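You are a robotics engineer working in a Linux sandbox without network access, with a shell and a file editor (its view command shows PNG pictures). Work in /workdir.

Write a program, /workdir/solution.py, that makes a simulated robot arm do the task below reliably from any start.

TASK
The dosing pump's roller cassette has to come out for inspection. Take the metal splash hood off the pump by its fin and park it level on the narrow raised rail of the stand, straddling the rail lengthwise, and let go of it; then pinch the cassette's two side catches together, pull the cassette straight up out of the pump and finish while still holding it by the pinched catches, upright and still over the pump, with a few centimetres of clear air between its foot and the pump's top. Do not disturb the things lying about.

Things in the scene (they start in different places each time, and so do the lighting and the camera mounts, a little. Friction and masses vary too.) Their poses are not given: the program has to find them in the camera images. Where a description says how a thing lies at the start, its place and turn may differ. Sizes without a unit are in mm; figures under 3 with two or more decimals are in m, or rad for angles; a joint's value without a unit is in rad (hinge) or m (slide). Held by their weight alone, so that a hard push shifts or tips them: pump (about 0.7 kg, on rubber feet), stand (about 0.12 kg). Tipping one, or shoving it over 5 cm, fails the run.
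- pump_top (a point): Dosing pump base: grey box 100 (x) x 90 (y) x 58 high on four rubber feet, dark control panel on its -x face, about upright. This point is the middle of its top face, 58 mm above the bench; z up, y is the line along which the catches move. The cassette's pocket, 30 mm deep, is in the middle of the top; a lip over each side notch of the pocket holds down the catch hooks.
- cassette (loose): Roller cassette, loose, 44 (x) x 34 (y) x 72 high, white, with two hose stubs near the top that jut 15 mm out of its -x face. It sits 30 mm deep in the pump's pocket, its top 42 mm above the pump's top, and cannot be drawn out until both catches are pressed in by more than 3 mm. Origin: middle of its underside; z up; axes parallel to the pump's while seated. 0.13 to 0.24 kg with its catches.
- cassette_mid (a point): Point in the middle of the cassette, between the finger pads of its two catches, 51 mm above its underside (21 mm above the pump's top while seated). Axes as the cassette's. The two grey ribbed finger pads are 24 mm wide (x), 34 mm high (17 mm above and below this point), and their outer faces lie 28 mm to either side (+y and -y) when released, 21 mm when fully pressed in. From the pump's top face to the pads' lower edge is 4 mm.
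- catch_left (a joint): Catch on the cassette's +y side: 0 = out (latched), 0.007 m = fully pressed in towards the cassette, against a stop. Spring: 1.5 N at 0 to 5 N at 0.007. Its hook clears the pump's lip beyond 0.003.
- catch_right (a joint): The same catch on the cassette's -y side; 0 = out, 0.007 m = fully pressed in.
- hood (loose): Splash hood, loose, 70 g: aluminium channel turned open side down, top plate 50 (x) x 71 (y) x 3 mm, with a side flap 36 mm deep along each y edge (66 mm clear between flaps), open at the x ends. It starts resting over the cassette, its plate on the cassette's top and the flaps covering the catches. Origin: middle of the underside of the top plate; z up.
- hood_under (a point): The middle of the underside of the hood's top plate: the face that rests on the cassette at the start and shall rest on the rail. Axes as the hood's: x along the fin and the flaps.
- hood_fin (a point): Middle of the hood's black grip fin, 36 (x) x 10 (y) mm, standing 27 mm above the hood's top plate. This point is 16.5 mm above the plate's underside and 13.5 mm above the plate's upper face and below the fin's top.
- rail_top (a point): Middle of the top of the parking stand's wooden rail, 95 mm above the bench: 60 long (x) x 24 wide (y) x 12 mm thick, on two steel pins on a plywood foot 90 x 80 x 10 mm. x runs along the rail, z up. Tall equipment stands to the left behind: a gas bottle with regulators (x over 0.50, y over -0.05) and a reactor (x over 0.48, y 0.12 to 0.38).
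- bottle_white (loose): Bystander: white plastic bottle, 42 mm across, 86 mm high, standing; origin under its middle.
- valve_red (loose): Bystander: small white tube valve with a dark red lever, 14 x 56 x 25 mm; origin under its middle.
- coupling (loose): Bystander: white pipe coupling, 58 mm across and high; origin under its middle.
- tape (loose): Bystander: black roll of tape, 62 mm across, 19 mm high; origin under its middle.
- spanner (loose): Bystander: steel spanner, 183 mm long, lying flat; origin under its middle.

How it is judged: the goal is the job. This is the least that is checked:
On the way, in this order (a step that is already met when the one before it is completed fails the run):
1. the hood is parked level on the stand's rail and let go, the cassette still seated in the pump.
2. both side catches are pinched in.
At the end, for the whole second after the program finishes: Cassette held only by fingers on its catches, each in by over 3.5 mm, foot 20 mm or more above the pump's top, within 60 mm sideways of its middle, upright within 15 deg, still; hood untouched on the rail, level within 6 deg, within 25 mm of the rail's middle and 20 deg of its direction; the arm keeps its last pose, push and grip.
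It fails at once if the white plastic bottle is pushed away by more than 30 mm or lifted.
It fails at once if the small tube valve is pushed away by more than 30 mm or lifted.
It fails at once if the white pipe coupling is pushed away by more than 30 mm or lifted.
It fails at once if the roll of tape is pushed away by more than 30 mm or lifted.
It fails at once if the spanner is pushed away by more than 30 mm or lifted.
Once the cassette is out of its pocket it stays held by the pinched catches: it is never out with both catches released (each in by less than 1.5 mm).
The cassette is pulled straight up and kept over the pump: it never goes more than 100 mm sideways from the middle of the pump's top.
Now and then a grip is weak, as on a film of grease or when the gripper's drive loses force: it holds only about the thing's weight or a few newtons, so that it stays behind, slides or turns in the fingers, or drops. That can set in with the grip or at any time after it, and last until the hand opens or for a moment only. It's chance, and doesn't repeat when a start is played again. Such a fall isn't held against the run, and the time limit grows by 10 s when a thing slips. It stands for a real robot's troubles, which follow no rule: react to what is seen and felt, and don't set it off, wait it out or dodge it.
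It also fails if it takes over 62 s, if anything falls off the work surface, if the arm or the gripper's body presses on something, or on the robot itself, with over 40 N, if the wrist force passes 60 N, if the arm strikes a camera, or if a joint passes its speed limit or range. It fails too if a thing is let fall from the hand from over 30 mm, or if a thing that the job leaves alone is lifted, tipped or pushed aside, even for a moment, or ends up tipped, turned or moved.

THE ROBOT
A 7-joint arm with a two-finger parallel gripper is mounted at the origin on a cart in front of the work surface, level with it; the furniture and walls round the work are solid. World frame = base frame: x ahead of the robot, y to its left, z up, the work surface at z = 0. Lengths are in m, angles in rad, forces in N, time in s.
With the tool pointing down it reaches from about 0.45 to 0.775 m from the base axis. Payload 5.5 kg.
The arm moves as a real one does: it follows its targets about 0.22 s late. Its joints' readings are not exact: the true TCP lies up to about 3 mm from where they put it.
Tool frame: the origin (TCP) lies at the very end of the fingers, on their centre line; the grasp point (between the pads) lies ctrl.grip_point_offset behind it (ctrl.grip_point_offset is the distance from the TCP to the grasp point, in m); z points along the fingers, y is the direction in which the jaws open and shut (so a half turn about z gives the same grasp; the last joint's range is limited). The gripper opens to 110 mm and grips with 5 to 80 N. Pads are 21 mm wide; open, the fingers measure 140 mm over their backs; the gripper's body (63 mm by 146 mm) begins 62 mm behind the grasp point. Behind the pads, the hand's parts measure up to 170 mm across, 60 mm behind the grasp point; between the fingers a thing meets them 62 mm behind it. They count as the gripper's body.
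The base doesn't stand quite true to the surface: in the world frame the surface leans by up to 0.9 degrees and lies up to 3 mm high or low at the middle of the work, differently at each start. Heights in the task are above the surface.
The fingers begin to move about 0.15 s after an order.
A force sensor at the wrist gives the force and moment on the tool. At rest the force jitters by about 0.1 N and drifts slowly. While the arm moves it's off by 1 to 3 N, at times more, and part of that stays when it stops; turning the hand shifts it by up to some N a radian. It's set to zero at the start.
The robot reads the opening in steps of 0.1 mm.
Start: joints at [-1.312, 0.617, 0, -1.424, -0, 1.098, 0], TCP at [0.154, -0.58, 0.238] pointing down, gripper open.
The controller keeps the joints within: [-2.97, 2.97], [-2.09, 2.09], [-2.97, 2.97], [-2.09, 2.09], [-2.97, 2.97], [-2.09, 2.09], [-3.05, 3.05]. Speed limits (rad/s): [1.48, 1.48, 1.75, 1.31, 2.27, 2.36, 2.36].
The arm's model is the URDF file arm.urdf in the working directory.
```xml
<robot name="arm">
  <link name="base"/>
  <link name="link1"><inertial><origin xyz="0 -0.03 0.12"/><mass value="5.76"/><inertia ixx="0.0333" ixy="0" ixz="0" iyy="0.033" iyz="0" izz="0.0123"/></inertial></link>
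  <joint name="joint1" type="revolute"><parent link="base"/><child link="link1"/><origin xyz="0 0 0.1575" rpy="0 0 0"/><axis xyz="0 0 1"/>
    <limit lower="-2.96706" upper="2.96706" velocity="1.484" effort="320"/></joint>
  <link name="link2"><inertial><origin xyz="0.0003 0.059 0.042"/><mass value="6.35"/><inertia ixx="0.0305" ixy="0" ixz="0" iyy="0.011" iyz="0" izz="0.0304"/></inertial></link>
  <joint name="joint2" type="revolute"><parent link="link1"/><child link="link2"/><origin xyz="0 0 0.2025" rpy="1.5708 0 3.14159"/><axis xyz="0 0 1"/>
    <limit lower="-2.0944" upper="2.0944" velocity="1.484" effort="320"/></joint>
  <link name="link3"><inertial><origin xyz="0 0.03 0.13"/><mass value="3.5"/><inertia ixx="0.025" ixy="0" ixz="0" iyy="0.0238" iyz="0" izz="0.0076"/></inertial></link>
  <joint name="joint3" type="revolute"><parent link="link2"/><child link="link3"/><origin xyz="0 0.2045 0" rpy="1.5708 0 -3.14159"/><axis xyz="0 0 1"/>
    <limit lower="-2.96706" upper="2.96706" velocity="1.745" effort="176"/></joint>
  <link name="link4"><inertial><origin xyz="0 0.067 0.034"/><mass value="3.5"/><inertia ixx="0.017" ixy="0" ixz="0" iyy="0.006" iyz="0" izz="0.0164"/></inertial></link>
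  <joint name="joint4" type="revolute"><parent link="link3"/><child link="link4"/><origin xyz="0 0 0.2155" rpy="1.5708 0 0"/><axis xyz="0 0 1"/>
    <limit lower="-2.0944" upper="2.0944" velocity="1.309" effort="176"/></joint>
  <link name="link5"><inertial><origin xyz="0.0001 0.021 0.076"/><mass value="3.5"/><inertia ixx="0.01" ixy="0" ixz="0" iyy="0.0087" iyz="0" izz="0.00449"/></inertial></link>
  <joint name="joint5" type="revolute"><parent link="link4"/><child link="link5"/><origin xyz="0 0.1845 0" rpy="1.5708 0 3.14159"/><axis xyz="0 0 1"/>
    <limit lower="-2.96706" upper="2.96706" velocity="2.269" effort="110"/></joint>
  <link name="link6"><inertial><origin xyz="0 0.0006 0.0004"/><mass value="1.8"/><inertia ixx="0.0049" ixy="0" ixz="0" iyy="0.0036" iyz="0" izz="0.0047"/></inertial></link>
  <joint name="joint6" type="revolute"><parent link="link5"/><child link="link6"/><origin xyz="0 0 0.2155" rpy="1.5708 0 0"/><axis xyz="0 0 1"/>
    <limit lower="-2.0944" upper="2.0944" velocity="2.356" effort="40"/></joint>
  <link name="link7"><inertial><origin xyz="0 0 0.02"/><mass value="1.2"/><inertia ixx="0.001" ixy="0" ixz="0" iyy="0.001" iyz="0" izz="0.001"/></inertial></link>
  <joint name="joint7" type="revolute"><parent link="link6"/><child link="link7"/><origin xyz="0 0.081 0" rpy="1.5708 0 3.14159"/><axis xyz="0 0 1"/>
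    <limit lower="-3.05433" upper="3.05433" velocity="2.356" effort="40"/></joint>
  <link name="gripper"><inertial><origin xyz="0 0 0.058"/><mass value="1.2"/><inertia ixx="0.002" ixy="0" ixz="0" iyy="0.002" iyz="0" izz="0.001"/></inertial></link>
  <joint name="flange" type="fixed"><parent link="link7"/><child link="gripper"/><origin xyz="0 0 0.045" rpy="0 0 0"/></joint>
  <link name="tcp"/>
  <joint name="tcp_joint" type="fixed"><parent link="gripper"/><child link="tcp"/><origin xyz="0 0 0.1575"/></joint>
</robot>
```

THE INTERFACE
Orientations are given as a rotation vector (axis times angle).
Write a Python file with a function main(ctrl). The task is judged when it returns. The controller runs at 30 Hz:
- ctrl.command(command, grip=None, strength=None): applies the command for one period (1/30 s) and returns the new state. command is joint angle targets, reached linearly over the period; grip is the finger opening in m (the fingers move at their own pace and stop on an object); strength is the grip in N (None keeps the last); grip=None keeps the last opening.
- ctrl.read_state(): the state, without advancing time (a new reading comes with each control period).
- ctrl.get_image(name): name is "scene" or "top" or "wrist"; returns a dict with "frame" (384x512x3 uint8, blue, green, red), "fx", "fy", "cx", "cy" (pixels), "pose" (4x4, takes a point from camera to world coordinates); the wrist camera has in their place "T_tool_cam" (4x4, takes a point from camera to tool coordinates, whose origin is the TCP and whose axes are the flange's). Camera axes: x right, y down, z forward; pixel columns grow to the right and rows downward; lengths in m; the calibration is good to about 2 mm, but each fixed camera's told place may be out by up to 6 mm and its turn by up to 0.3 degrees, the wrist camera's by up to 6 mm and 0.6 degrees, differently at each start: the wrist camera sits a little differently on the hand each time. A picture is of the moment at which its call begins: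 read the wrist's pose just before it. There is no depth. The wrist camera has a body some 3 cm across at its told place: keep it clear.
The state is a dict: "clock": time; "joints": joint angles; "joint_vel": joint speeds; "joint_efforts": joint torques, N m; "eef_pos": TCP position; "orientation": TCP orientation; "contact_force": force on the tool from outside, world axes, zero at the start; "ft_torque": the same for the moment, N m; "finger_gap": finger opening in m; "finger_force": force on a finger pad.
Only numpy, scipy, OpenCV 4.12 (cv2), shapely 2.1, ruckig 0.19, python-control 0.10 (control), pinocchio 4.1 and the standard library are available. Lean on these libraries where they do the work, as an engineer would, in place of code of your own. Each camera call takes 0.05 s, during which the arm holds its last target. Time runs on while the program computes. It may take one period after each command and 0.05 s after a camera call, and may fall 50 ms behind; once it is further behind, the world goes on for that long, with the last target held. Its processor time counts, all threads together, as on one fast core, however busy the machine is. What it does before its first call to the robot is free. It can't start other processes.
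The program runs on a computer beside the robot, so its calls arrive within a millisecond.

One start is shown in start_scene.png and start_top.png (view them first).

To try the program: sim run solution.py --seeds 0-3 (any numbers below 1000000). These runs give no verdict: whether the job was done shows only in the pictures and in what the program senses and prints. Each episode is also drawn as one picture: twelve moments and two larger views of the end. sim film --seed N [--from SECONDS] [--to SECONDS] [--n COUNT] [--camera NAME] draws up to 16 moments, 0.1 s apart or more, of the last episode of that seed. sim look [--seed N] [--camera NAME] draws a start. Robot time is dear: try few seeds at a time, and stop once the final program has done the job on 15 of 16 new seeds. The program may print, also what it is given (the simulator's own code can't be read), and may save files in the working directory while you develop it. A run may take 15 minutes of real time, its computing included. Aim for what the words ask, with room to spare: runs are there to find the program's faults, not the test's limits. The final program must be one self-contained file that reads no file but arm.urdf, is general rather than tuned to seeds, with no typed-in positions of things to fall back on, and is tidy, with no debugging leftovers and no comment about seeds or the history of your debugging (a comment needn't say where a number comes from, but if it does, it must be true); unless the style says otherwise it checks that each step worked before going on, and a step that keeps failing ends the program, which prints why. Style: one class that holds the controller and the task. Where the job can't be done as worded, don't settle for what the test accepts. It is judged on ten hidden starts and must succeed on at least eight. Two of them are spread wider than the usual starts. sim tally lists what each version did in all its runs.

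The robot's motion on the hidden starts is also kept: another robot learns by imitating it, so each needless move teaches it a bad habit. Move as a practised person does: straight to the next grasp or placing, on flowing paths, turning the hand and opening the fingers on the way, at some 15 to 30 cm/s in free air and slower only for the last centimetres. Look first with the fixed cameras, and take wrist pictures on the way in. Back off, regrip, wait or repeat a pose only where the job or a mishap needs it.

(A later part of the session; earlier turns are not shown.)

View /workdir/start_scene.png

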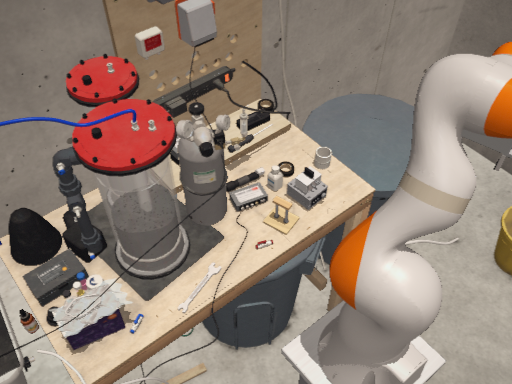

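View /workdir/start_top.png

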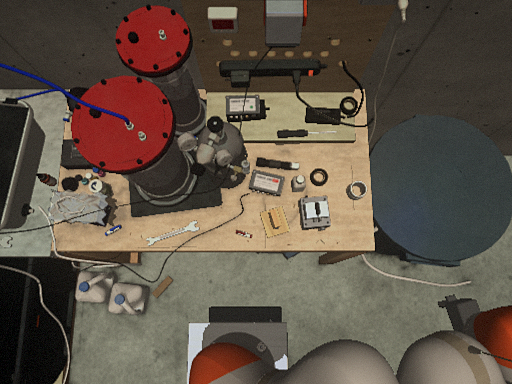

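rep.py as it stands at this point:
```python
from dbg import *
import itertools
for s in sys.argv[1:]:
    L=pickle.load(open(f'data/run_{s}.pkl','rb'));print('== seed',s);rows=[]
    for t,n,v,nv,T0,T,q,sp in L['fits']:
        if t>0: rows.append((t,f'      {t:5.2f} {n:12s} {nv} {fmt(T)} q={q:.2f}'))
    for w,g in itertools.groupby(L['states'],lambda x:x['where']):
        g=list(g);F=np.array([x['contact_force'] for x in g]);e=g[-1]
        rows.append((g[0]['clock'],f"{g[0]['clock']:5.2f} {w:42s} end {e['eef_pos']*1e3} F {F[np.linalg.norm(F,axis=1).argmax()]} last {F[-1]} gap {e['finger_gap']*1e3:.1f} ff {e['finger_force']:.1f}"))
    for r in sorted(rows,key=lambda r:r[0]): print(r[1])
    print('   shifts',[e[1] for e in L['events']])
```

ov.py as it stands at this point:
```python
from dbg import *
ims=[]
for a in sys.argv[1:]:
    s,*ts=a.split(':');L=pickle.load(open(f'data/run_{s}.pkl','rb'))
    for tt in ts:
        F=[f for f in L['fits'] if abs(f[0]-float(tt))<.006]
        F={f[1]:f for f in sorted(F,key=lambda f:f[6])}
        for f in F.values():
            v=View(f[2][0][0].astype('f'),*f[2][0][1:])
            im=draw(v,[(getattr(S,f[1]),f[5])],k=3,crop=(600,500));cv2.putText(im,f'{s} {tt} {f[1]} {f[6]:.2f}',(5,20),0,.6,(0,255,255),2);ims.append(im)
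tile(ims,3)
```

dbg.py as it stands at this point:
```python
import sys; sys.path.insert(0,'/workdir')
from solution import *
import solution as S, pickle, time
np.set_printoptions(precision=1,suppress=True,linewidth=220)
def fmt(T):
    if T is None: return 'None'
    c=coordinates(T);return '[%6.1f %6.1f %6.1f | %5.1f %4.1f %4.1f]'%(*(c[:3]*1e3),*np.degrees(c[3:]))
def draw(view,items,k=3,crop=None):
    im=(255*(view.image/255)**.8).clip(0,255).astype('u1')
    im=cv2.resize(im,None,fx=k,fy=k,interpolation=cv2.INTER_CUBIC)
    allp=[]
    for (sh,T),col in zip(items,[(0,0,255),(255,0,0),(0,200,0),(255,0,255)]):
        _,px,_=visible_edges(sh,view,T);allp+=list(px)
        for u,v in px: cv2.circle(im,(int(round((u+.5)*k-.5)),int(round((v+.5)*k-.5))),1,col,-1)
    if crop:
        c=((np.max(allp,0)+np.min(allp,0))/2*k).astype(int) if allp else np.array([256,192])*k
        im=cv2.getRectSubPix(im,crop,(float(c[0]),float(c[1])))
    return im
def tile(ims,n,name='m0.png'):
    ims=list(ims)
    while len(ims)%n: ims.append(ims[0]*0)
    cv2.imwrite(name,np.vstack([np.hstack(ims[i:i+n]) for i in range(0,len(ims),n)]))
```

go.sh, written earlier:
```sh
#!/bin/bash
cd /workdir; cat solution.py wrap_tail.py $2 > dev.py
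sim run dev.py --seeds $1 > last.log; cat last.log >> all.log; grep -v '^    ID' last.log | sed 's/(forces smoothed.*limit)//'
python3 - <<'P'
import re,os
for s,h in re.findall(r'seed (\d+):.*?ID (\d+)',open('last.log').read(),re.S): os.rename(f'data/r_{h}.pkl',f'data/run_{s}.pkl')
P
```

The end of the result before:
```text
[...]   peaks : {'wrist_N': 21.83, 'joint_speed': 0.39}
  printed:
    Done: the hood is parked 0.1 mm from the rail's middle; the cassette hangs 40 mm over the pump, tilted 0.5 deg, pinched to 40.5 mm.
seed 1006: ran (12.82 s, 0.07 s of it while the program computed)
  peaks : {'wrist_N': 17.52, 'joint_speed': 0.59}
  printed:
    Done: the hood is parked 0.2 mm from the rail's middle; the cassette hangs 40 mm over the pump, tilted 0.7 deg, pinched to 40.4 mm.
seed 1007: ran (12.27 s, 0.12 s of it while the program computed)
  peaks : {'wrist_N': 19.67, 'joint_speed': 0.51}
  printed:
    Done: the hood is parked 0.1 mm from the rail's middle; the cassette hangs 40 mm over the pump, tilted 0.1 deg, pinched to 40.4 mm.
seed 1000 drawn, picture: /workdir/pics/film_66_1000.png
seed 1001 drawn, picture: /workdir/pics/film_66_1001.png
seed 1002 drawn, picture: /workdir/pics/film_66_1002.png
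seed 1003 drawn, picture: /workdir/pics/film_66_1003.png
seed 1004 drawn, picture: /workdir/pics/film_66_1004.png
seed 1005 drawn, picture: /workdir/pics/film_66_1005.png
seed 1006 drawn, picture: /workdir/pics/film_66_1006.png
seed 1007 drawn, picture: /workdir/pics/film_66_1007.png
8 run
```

```bash
cd /workdir; sim run solution.py --seeds 1008-1015 | sed 's/(forces smoothed.*limit)//' | grep -v drawn; python3 - <<'E'
import cv2,glob,numpy as np
ims=[]
for s in range(1000,1016):
    im=cv2.imread(sorted(glob.glob(f'pics/film_*_{s}.png'))[-1])[675:,:600].copy();cv2.putText(im,str(s),(500,25),0,.8,(0,0,255),2);ims.append(cv2.resize(im,None,fx=.7,fy=.7,interpolation=cv2.INTER_AREA))
cv2.imwrite('m0.png',np.vstack([np.hstack(ims[i:i+4]) for i in range(0,16,4)]))
E
sim film --seed 1001 --from 2.5 --to 12 --n 16 --camera wrist
```

View /workdir/m0.png

```text
seed 1008: ran (11.75 s, 0.13 s of it while the program computed)
  peaks : {'wrist_N': 13.16, 'joint_speed': 0.46}
  printed:
    Done: the hood is parked 0.1 mm from the rail's middle; the cassette hangs 40 mm over the pump, tilted 0.6 deg, pinched to 40.5 mm.
seed 1009: ran (11.66 s, 0.17 s of it while the program computed)
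  peaks : {'wrist_N': 16.46, 'joint_speed': 0.34}
  printed:
    Done: the hood is parked 0.0 mm from the rail's middle; the cassette hangs 40 mm over the pump, tilted 0.8 deg, pinched to 40.4 mm.
seed 1010: ran (6.26 s, 0.14 s of it while the program computed)
  peaks : {'wrist_N': 6.45, 'joint_speed': 0.4}
  printed:
    Stopped: the next pose is out of the arm's reach.
seed 1011: ran (12.71 s, 0.16 s of it while the program computed)
  peaks : {'wrist_N': 18.47, 'joint_speed': 0.55}
  printed:
    Done: the hood is parked 0.0 mm from the rail's middle; the cassette hangs 40 mm over the pump, tilted 0.2 deg, pinched to 40.4 mm.
seed 1012: ran (12.41 s, 0.12 s of it while the program computed)
  peaks : {'wrist_N': 13.28, 'joint_speed': 0.44}
  printed:
    Done: the hood is parked 0.4 mm from the rail's middle; the cassette hangs 40 mm over the pump, tilted 0.6 deg, pinched to 40.5 mm.
seed 1013: ran (11.89 s, 0.14 s of it while the program computed)
  peaks : {'wrist_N': 18.55, 'joint_speed': 0.43}
  printed:
    Done: the hood is parked 0.1 mm from the rail's middle; the cassette hangs 40 mm over the pump, tilted 0.9 deg, pinched to 40.4 mm.
seed 1014: ran (12.27 s, 0.12 s of it while the program computed)
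  peaks : {'wrist_N': 16.39, 'joint_speed': 0.4}
  printed:
    Done: the hood is parked 0.1 mm from the rail's middle; the cassette hangs 40 mm over the pump, tilted 0.3 deg, pinched to 40.5 mm.
seed 1015: ran (11.93 s, 0.15 s of it while the program computed)
  peaks : {'wrist_N': 17.09, 'joint_speed': 0.48}
  printed:
    Done: the hood is parked 0.2 mm from the rail's middle; the cassette hangs 40 mm over the pump, tilted 0.4 deg, pinched to 40.4 mm.
8 run
picture: /workdir/pics/part_1_1001.png
```

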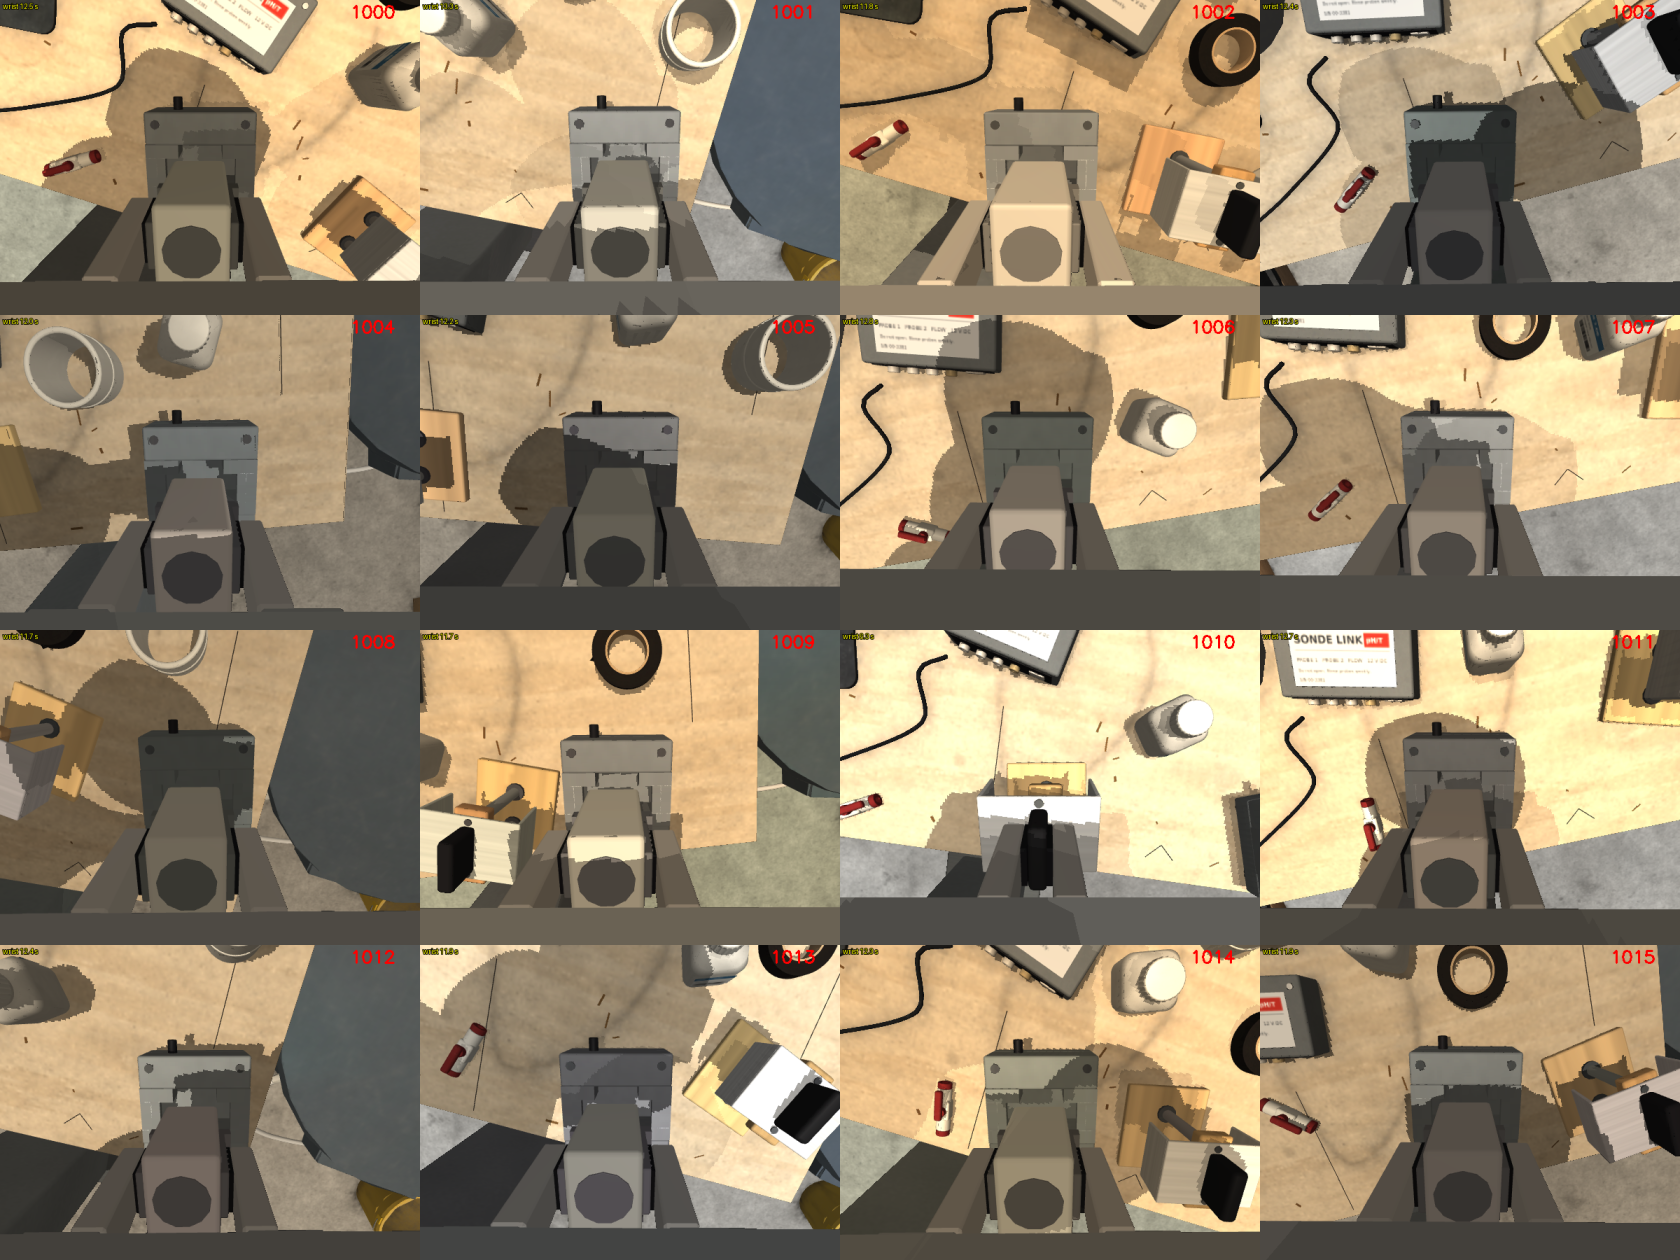

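```bash
cd /workdir; ./go.sh 1010 | grep -v drawn; python3 rep.py 1010 | cut -c1-150; python3 - <<'E'
import pickle,numpy as np
L=pickle.load(open('data/run_1010.pkl','rb'))
for x in L['states'][-40::8]: print(x['joints'].round(3))
E
```

```text
seed 1010: ran (11.9 s, 0.15 s of it while the program computed)
  peaks : {'wrist_N': 18.83, 'joint_speed': 0.4}
  printed:
    Done: the hood is parked 0.1 mm from the rail's middle; the cassette hangs 40 mm over the pump, tilted 0.2 deg, pinched to 40.5 mm.
1 run
== seed 1010
 0.33 park_hood/grasp_hood/advance               end [ 445.2 -392.5  140.4] F [ 2.1  2.5 -0.2] last [-0.4  1.   0.5] gap 40.0 ff 0.0
       1.93 HOODED_PUMP  1 [ 447.2 -390.9   -2.8 |  22.0 -0.1  0.0] q=0.57
       2.45 HOOD         1 [ 444.2 -393.4   97.5 |  20.5 -0.2 -0.1] q=0.82
 2.53 park_hood/grasp_hood/arrive                end [ 445.2 -392.5  110.3] F [-0.9  1.8 -0.5] last [ 0.4 -0.3 -0. ] gap 40.0 ff 0.0
 2.87 park_hood/grasp_hood/close_on              end [ 444.3 -393.3  106.8] F [-0.3  1.   5.5] last [-0.3  1.   5.5] gap 9.9 ff 12.0
       3.17 HOOD         1 [  -0.3    0.1   -8.1 |   0.0 -0.3 -0.1] q=0.86
 3.25 park_hood/carry_hood/advance               end [ 444.  -158.1  151.1] F [-0.7  1.5  7.3] last [-0.8  1.9  0.8] gap 9.9 ff 12.0
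       3.55 HOOD         1 [  -0.3    0.0   -8.0 |   0.0 -0.9 -0.1] q=0.87
       4.37 HOOD         1 [  -0.6   -0.0   -8.9 |   0.0 -1.6 -0.0] q=0.79
       4.37 STAND        3 [ 442.9 -145.5   -3.6 |  11.1 -0.2  0.0] q=0.46
       4.62 HOOD         1 [  -0.6    0.0   -8.9 |   0.1 -1.3 -0.0] q=0.87
       4.62 STAND        3 [ 442.8 -145.1   -4.0 |   5.5 -0.5  0.3] q=0.50
       4.93 HOOD         1 [  -0.6    0.0   -8.9 |   0.1 -1.2 -0.1] q=0.88
       4.93 STAND        3 [ 443.2 -147.7   -3.4 |   6.5 -0.6  0.2] q=0.58
 5.02 park_hood/set_down/touches/advance         end [ 442.5 -148.2  102.7] F [-2.2  0.5  6.9] last [-2.2  0.5  6.9] gap 9.9 ff 12.0
 5.88 park_hood/set_down/let_go                  end [ 442.5 -148.2  103.3] F [-5.7  2.1 23.6] last [0.  0.5 0.3] gap 62.6 ff 0.0
 6.22 park_hood/advance                          end [ 442.4 -148.2  106.9] F [-0.1  0.9 -0.6] last [ 0.1  0.1 -0.2] gap 70.0 ff 0.0
       6.48 HOOD         1 [ 442.0 -148.2   94.2 |   6.8 -1.3 -0.2] q=0.84
 6.57 pull_cassette/approach_cassette/advance    end [ 445.9 -391.6  124.1] F [-0.   3.3  0.1] last [-0.5 -1.   1.1] gap 70.0 ff 0.0
       7.57 OPEN_PUMP    1 [ 445.1 -395.0   -2.9 |  18.6  0.0  0.1] q=0.62
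       8.05 OPEN_PUMP    1 [ 445.6 -394.4   -2.4 |  18.8  0.0  0.2] q=0.78
 8.13 pull_cassette/arrive                       end [ 445.6 -394.5   67. ] F [-0.2  0.2  2. ] last [-0.   0.4 -0.1] gap 70.0 ff 0.0
 8.67 pull_cassette/close_on                     end [ 445.7 -394.6   64.6] F [-2.4  2.9 17.4] last [-2.9  2.9 14.4] gap 40.8 ff 16.1
       8.93 CASSETTE     1 [  -0.2    0.1  -39.4 |   0.0  0.1  0.0] q=0.87
 9.02 pull_cassette/draw_cassette/advance        end [ 445.6 -394.5  134.8] F [-3.2  3.2 15.9] last [-0.2  1.1 -1.8] gap 40.5 ff 16.0
       9.28 CASSETTE     1 [  -1.1    0.2  -39.4 |   0.0  0.8  0.1] q=0.96
       9.67 CASSETTE     1 [  -0.4   -0.0  -39.9 |   0.0  0.0  0.0] q=0.94
      10.05 CASSETTE     1 [  -0.4    0.0  -40.1 |   0.0  0.0  0.0] q=0.99
      10.43 CASSETTE     1 [  -0.4    0.1  -39.9 |   0.0  0.1  0.1] q=0.93
      10.55 CASSETTE     1 [  -0.4    0.1  -40.0 |   0.0  0.0  0.1] q=0.94
   shifts [0.3, 0.6, 0.5, 0.4, 0.3, 0.4, 0.4, 0.3, 0.3]
[-0.725  0.855  0.    -1.517 -0.     0.769 -1.052]
[-0.725  0.839  0.    -1.518  0.     0.785 -1.052]
[-0.725  0.806  0.    -1.517  0.     0.818 -1.053]
[-0.725  0.766  0.    -1.513  0.     0.862 -1.053]
[-7.250e-01  7.440e-01  0.000e+00 -1.509e+00  1.000e-03  8.880e-01
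 -1.053e+00]
```

```bash
cd /workdir; ls -t pics/*_1010.png; cp $(ls -t pics/film*_1010.png | tail -1) m1.png; python3 ov.py 1010:3.55:4.37:4.62:4.93
```

View /workdir/m1.png

View /workdir/m0.png

```text
pics/film_75_1010.png
pics/film_74_1010.png
```

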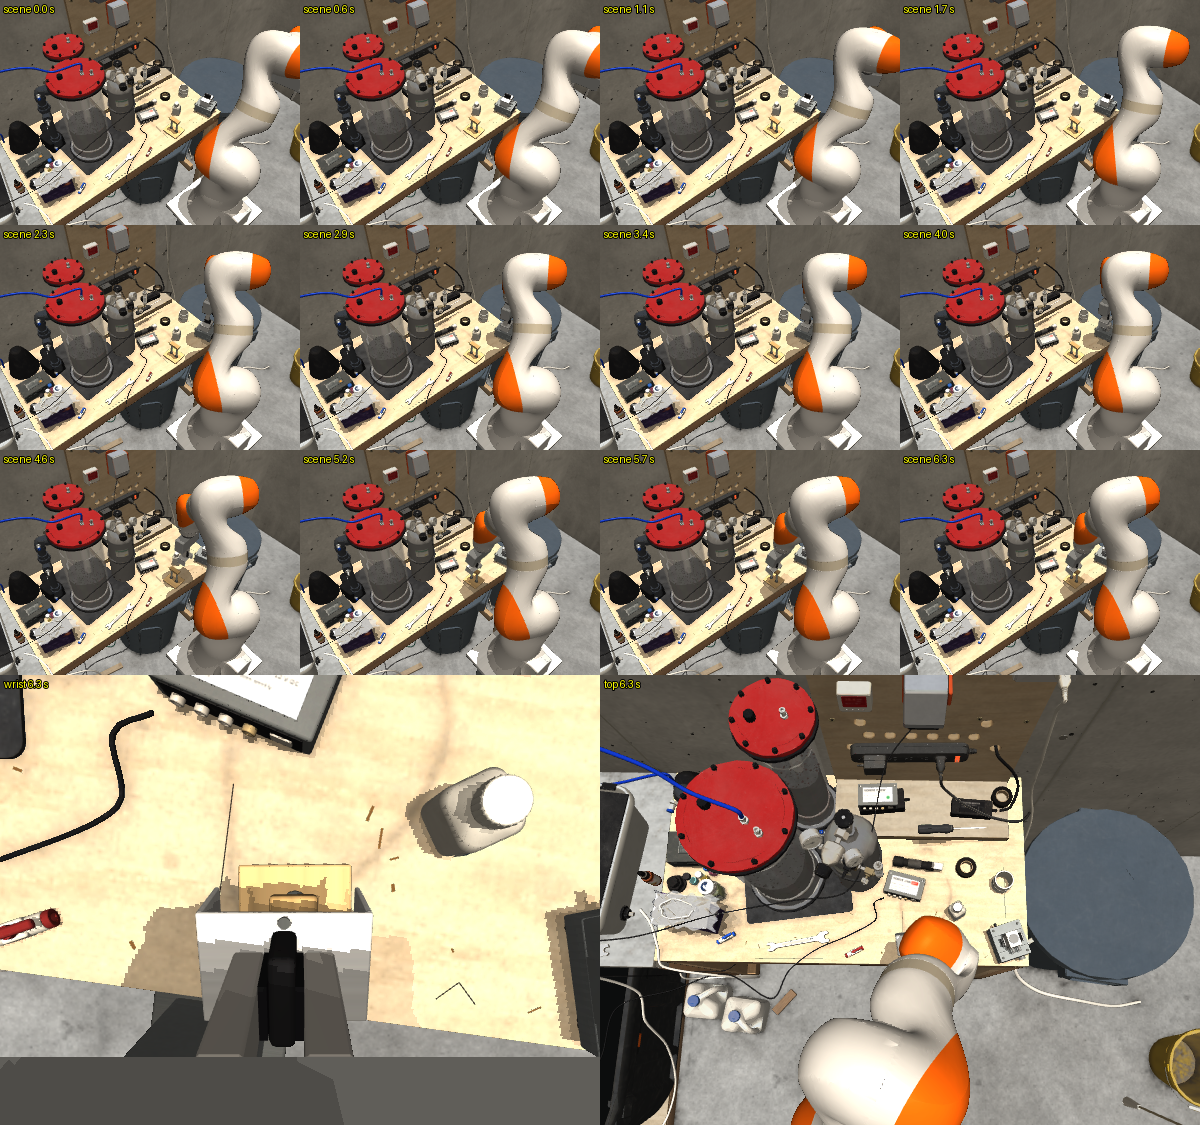

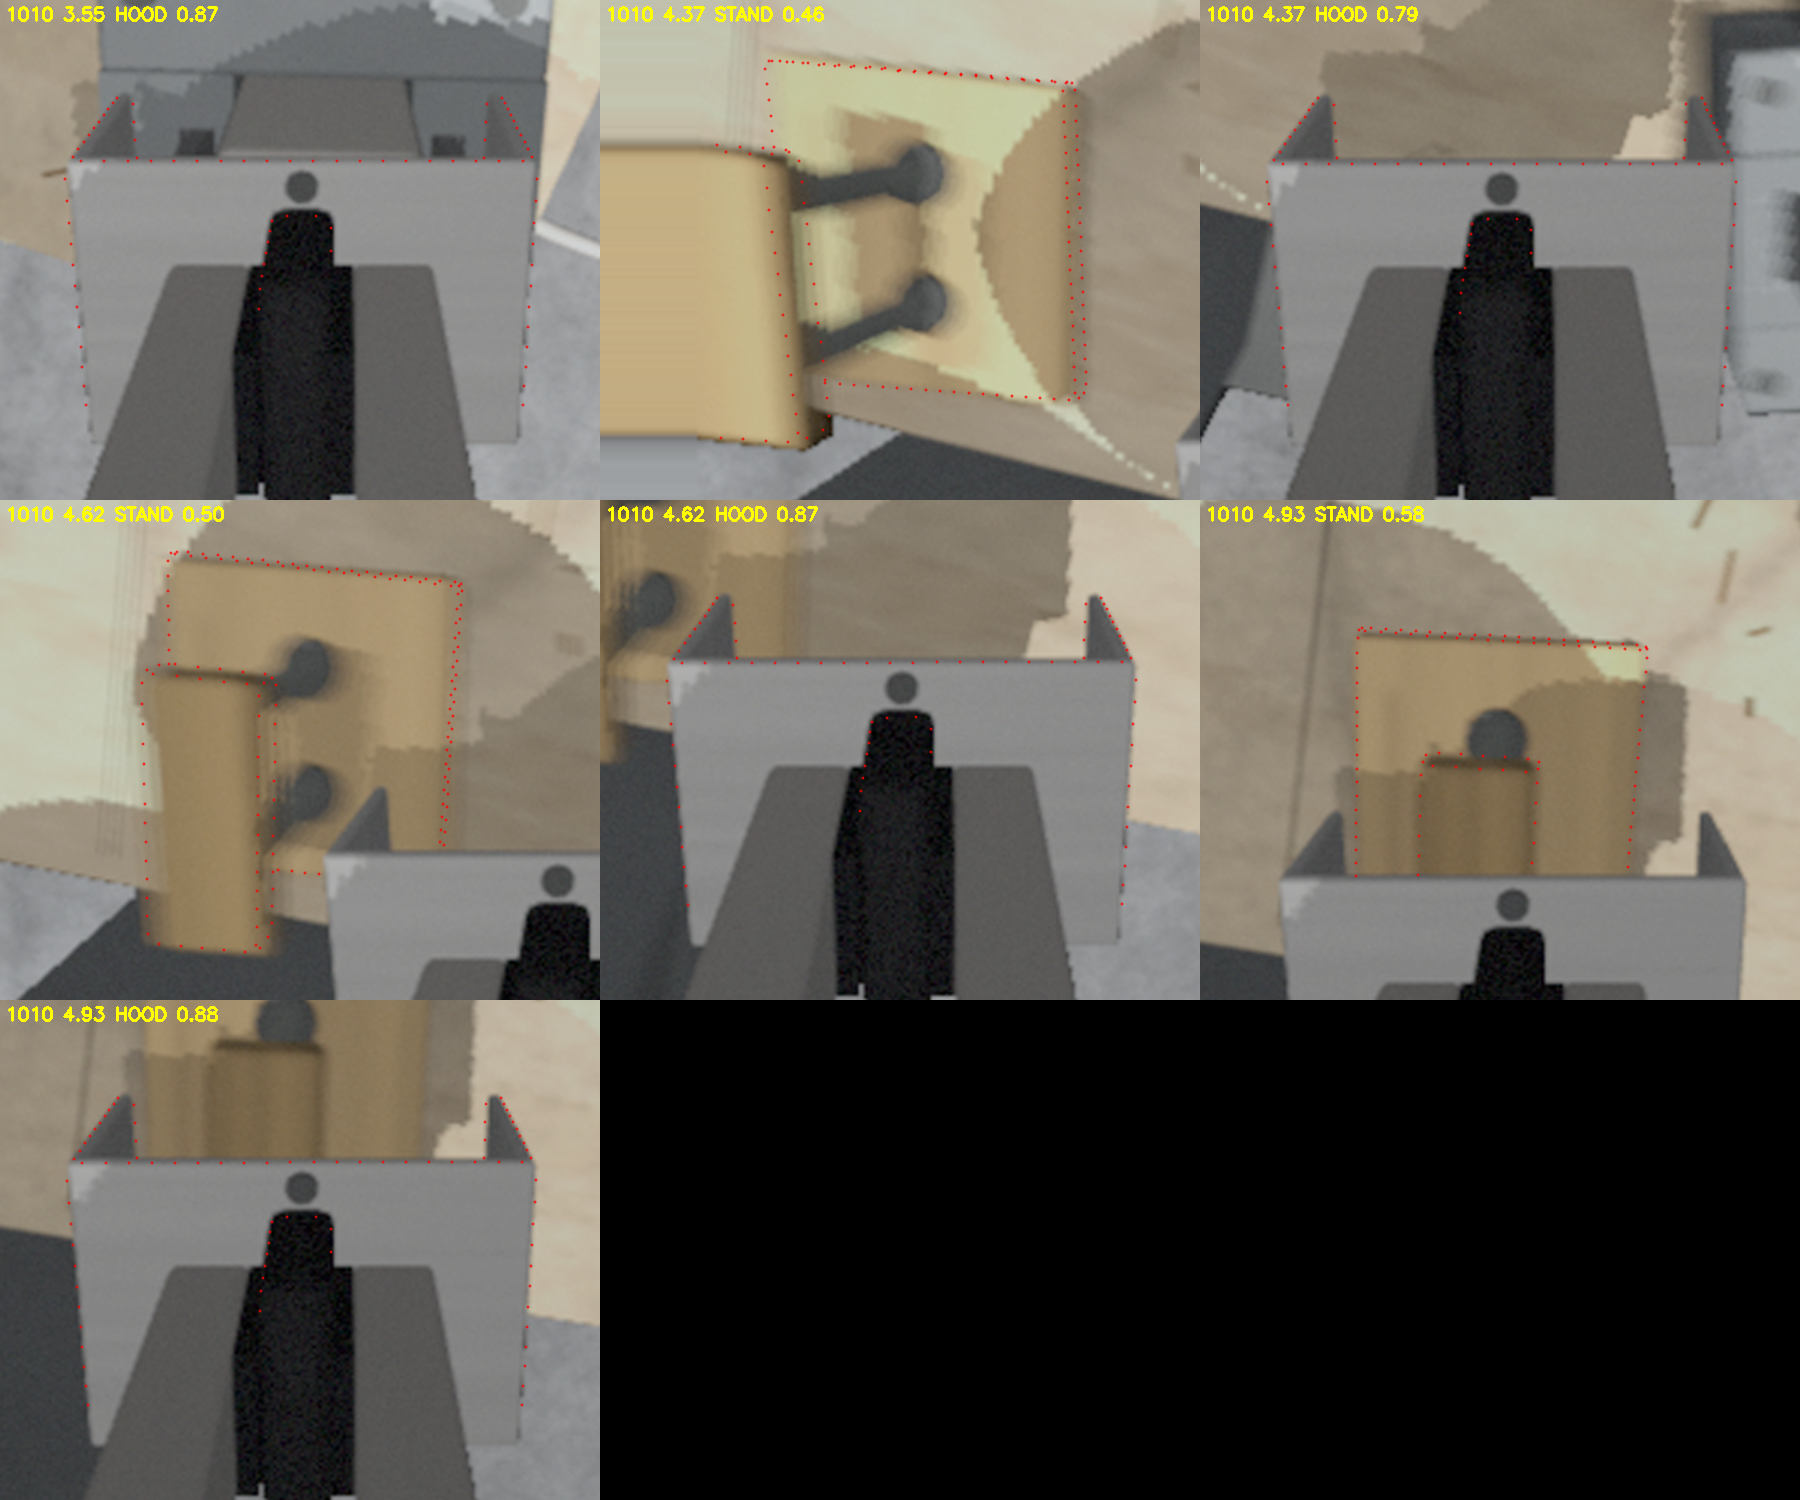

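```bash
cd /workdir; cat > t9.py <<'E'
from dbg import *
def V(f): return View(f[2][0][0].astype('f'),*f[2][0][1:])
class C:
    grip_point_offset=.0125
    def read_state(s): return pickle.load(open('data/start_0.pkl','rb'))['state']
j=CassetteJob(C());cases={'hood':[],'cassette':[]}
for s in list(range(10,18))+[22,23,24,27,28,1010]:
    F=pickle.load(open(f'data/run_{s}.pkl','rb'))['fits'];seen=set()
    for f in F:
        if f[7]==AS_GRIPPED: ref=f[5]
        if f[7][0]==.003 and f[0] not in seen and f[6]>.7 and abs(f[5][2,3]-ref[2,3])<.0025:
            seen.add(f[0]);cases['hood' if f[1]=='HOOD' else 'cassette'].append((s,V(f),ref))
for g in(FIN_GRIP,CATCH_GRIP):
  for d in(0,3,5,8,12,18):
    R=[];t=time.process_time()
    for s,v,ref in cases[g.name]:
        j.held=g;j.in_hand=up(d*MM)@ref;j.look_into_hand=lambda:v
        r=j.has_slipped();c=coordinates(relative(ref,j.in_hand));R.append((r,abs(c[0])*1e3,abs(c[2])*1e3,abs(np.degrees(c[4]))))
    R=np.array(R);print(g.name,d,len(R),'flagged',int(R[:,0].sum()),'max err x,z,pitch',R[:,1:].max(0),'bad',int(((R[:,2]>4.5)|(R[:,3]>4)).sum()),'ms',round((time.process_time()-t)/len(R)*1e3))
E
OMP_NUM_THREADS=1 python3 t9.py
```

```text
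hood 0 57 flagged 0 max err x,z,pitch [0. 0. 0.] bad 0 ms 11
hood 3 57 flagged 4 max err x,z,pitch [0.4 3.  1.5] bad 0 ms 9
hood 5 57 flagged 57 max err x,z,pitch [0.4 1.2 2.3] bad 0 ms 9
hood 8 57 flagged 56 max err x,z,pitch [ 2.3  8.  19.9] bad 6 ms 27
hood 12 57 flagged 57 max err x,z,pitch [ 2.4  5.7 19.7] bad 6 ms 60
hood 18 57 flagged 57 max err x,z,pitch [ 2.4  4.6 18.3] bad 2 ms 60
cassette 0 68 flagged 0 max err x,z,pitch [0. 0. 0.] bad 0 ms 12
cassette 3 68 flagged 66 max err x,z,pitch [2.  3.  1.9] bad 0 ms 17
cassette 5 68 flagged 56 max err x,z,pitch [3.1 5.  2.7] bad 12 ms 27
cassette 8 68 flagged 64 max err x,z,pitch [22.2  9.3 17.9] bad 11 ms 40
cassette 12 68 flagged 66 max err x,z,pitch [ 5.3 12.   4.6] bad 4 ms 60
cassette 18 68 flagged 66 max err x,z,pitch [23.1 18.  19.1] bad 7 ms 58
```

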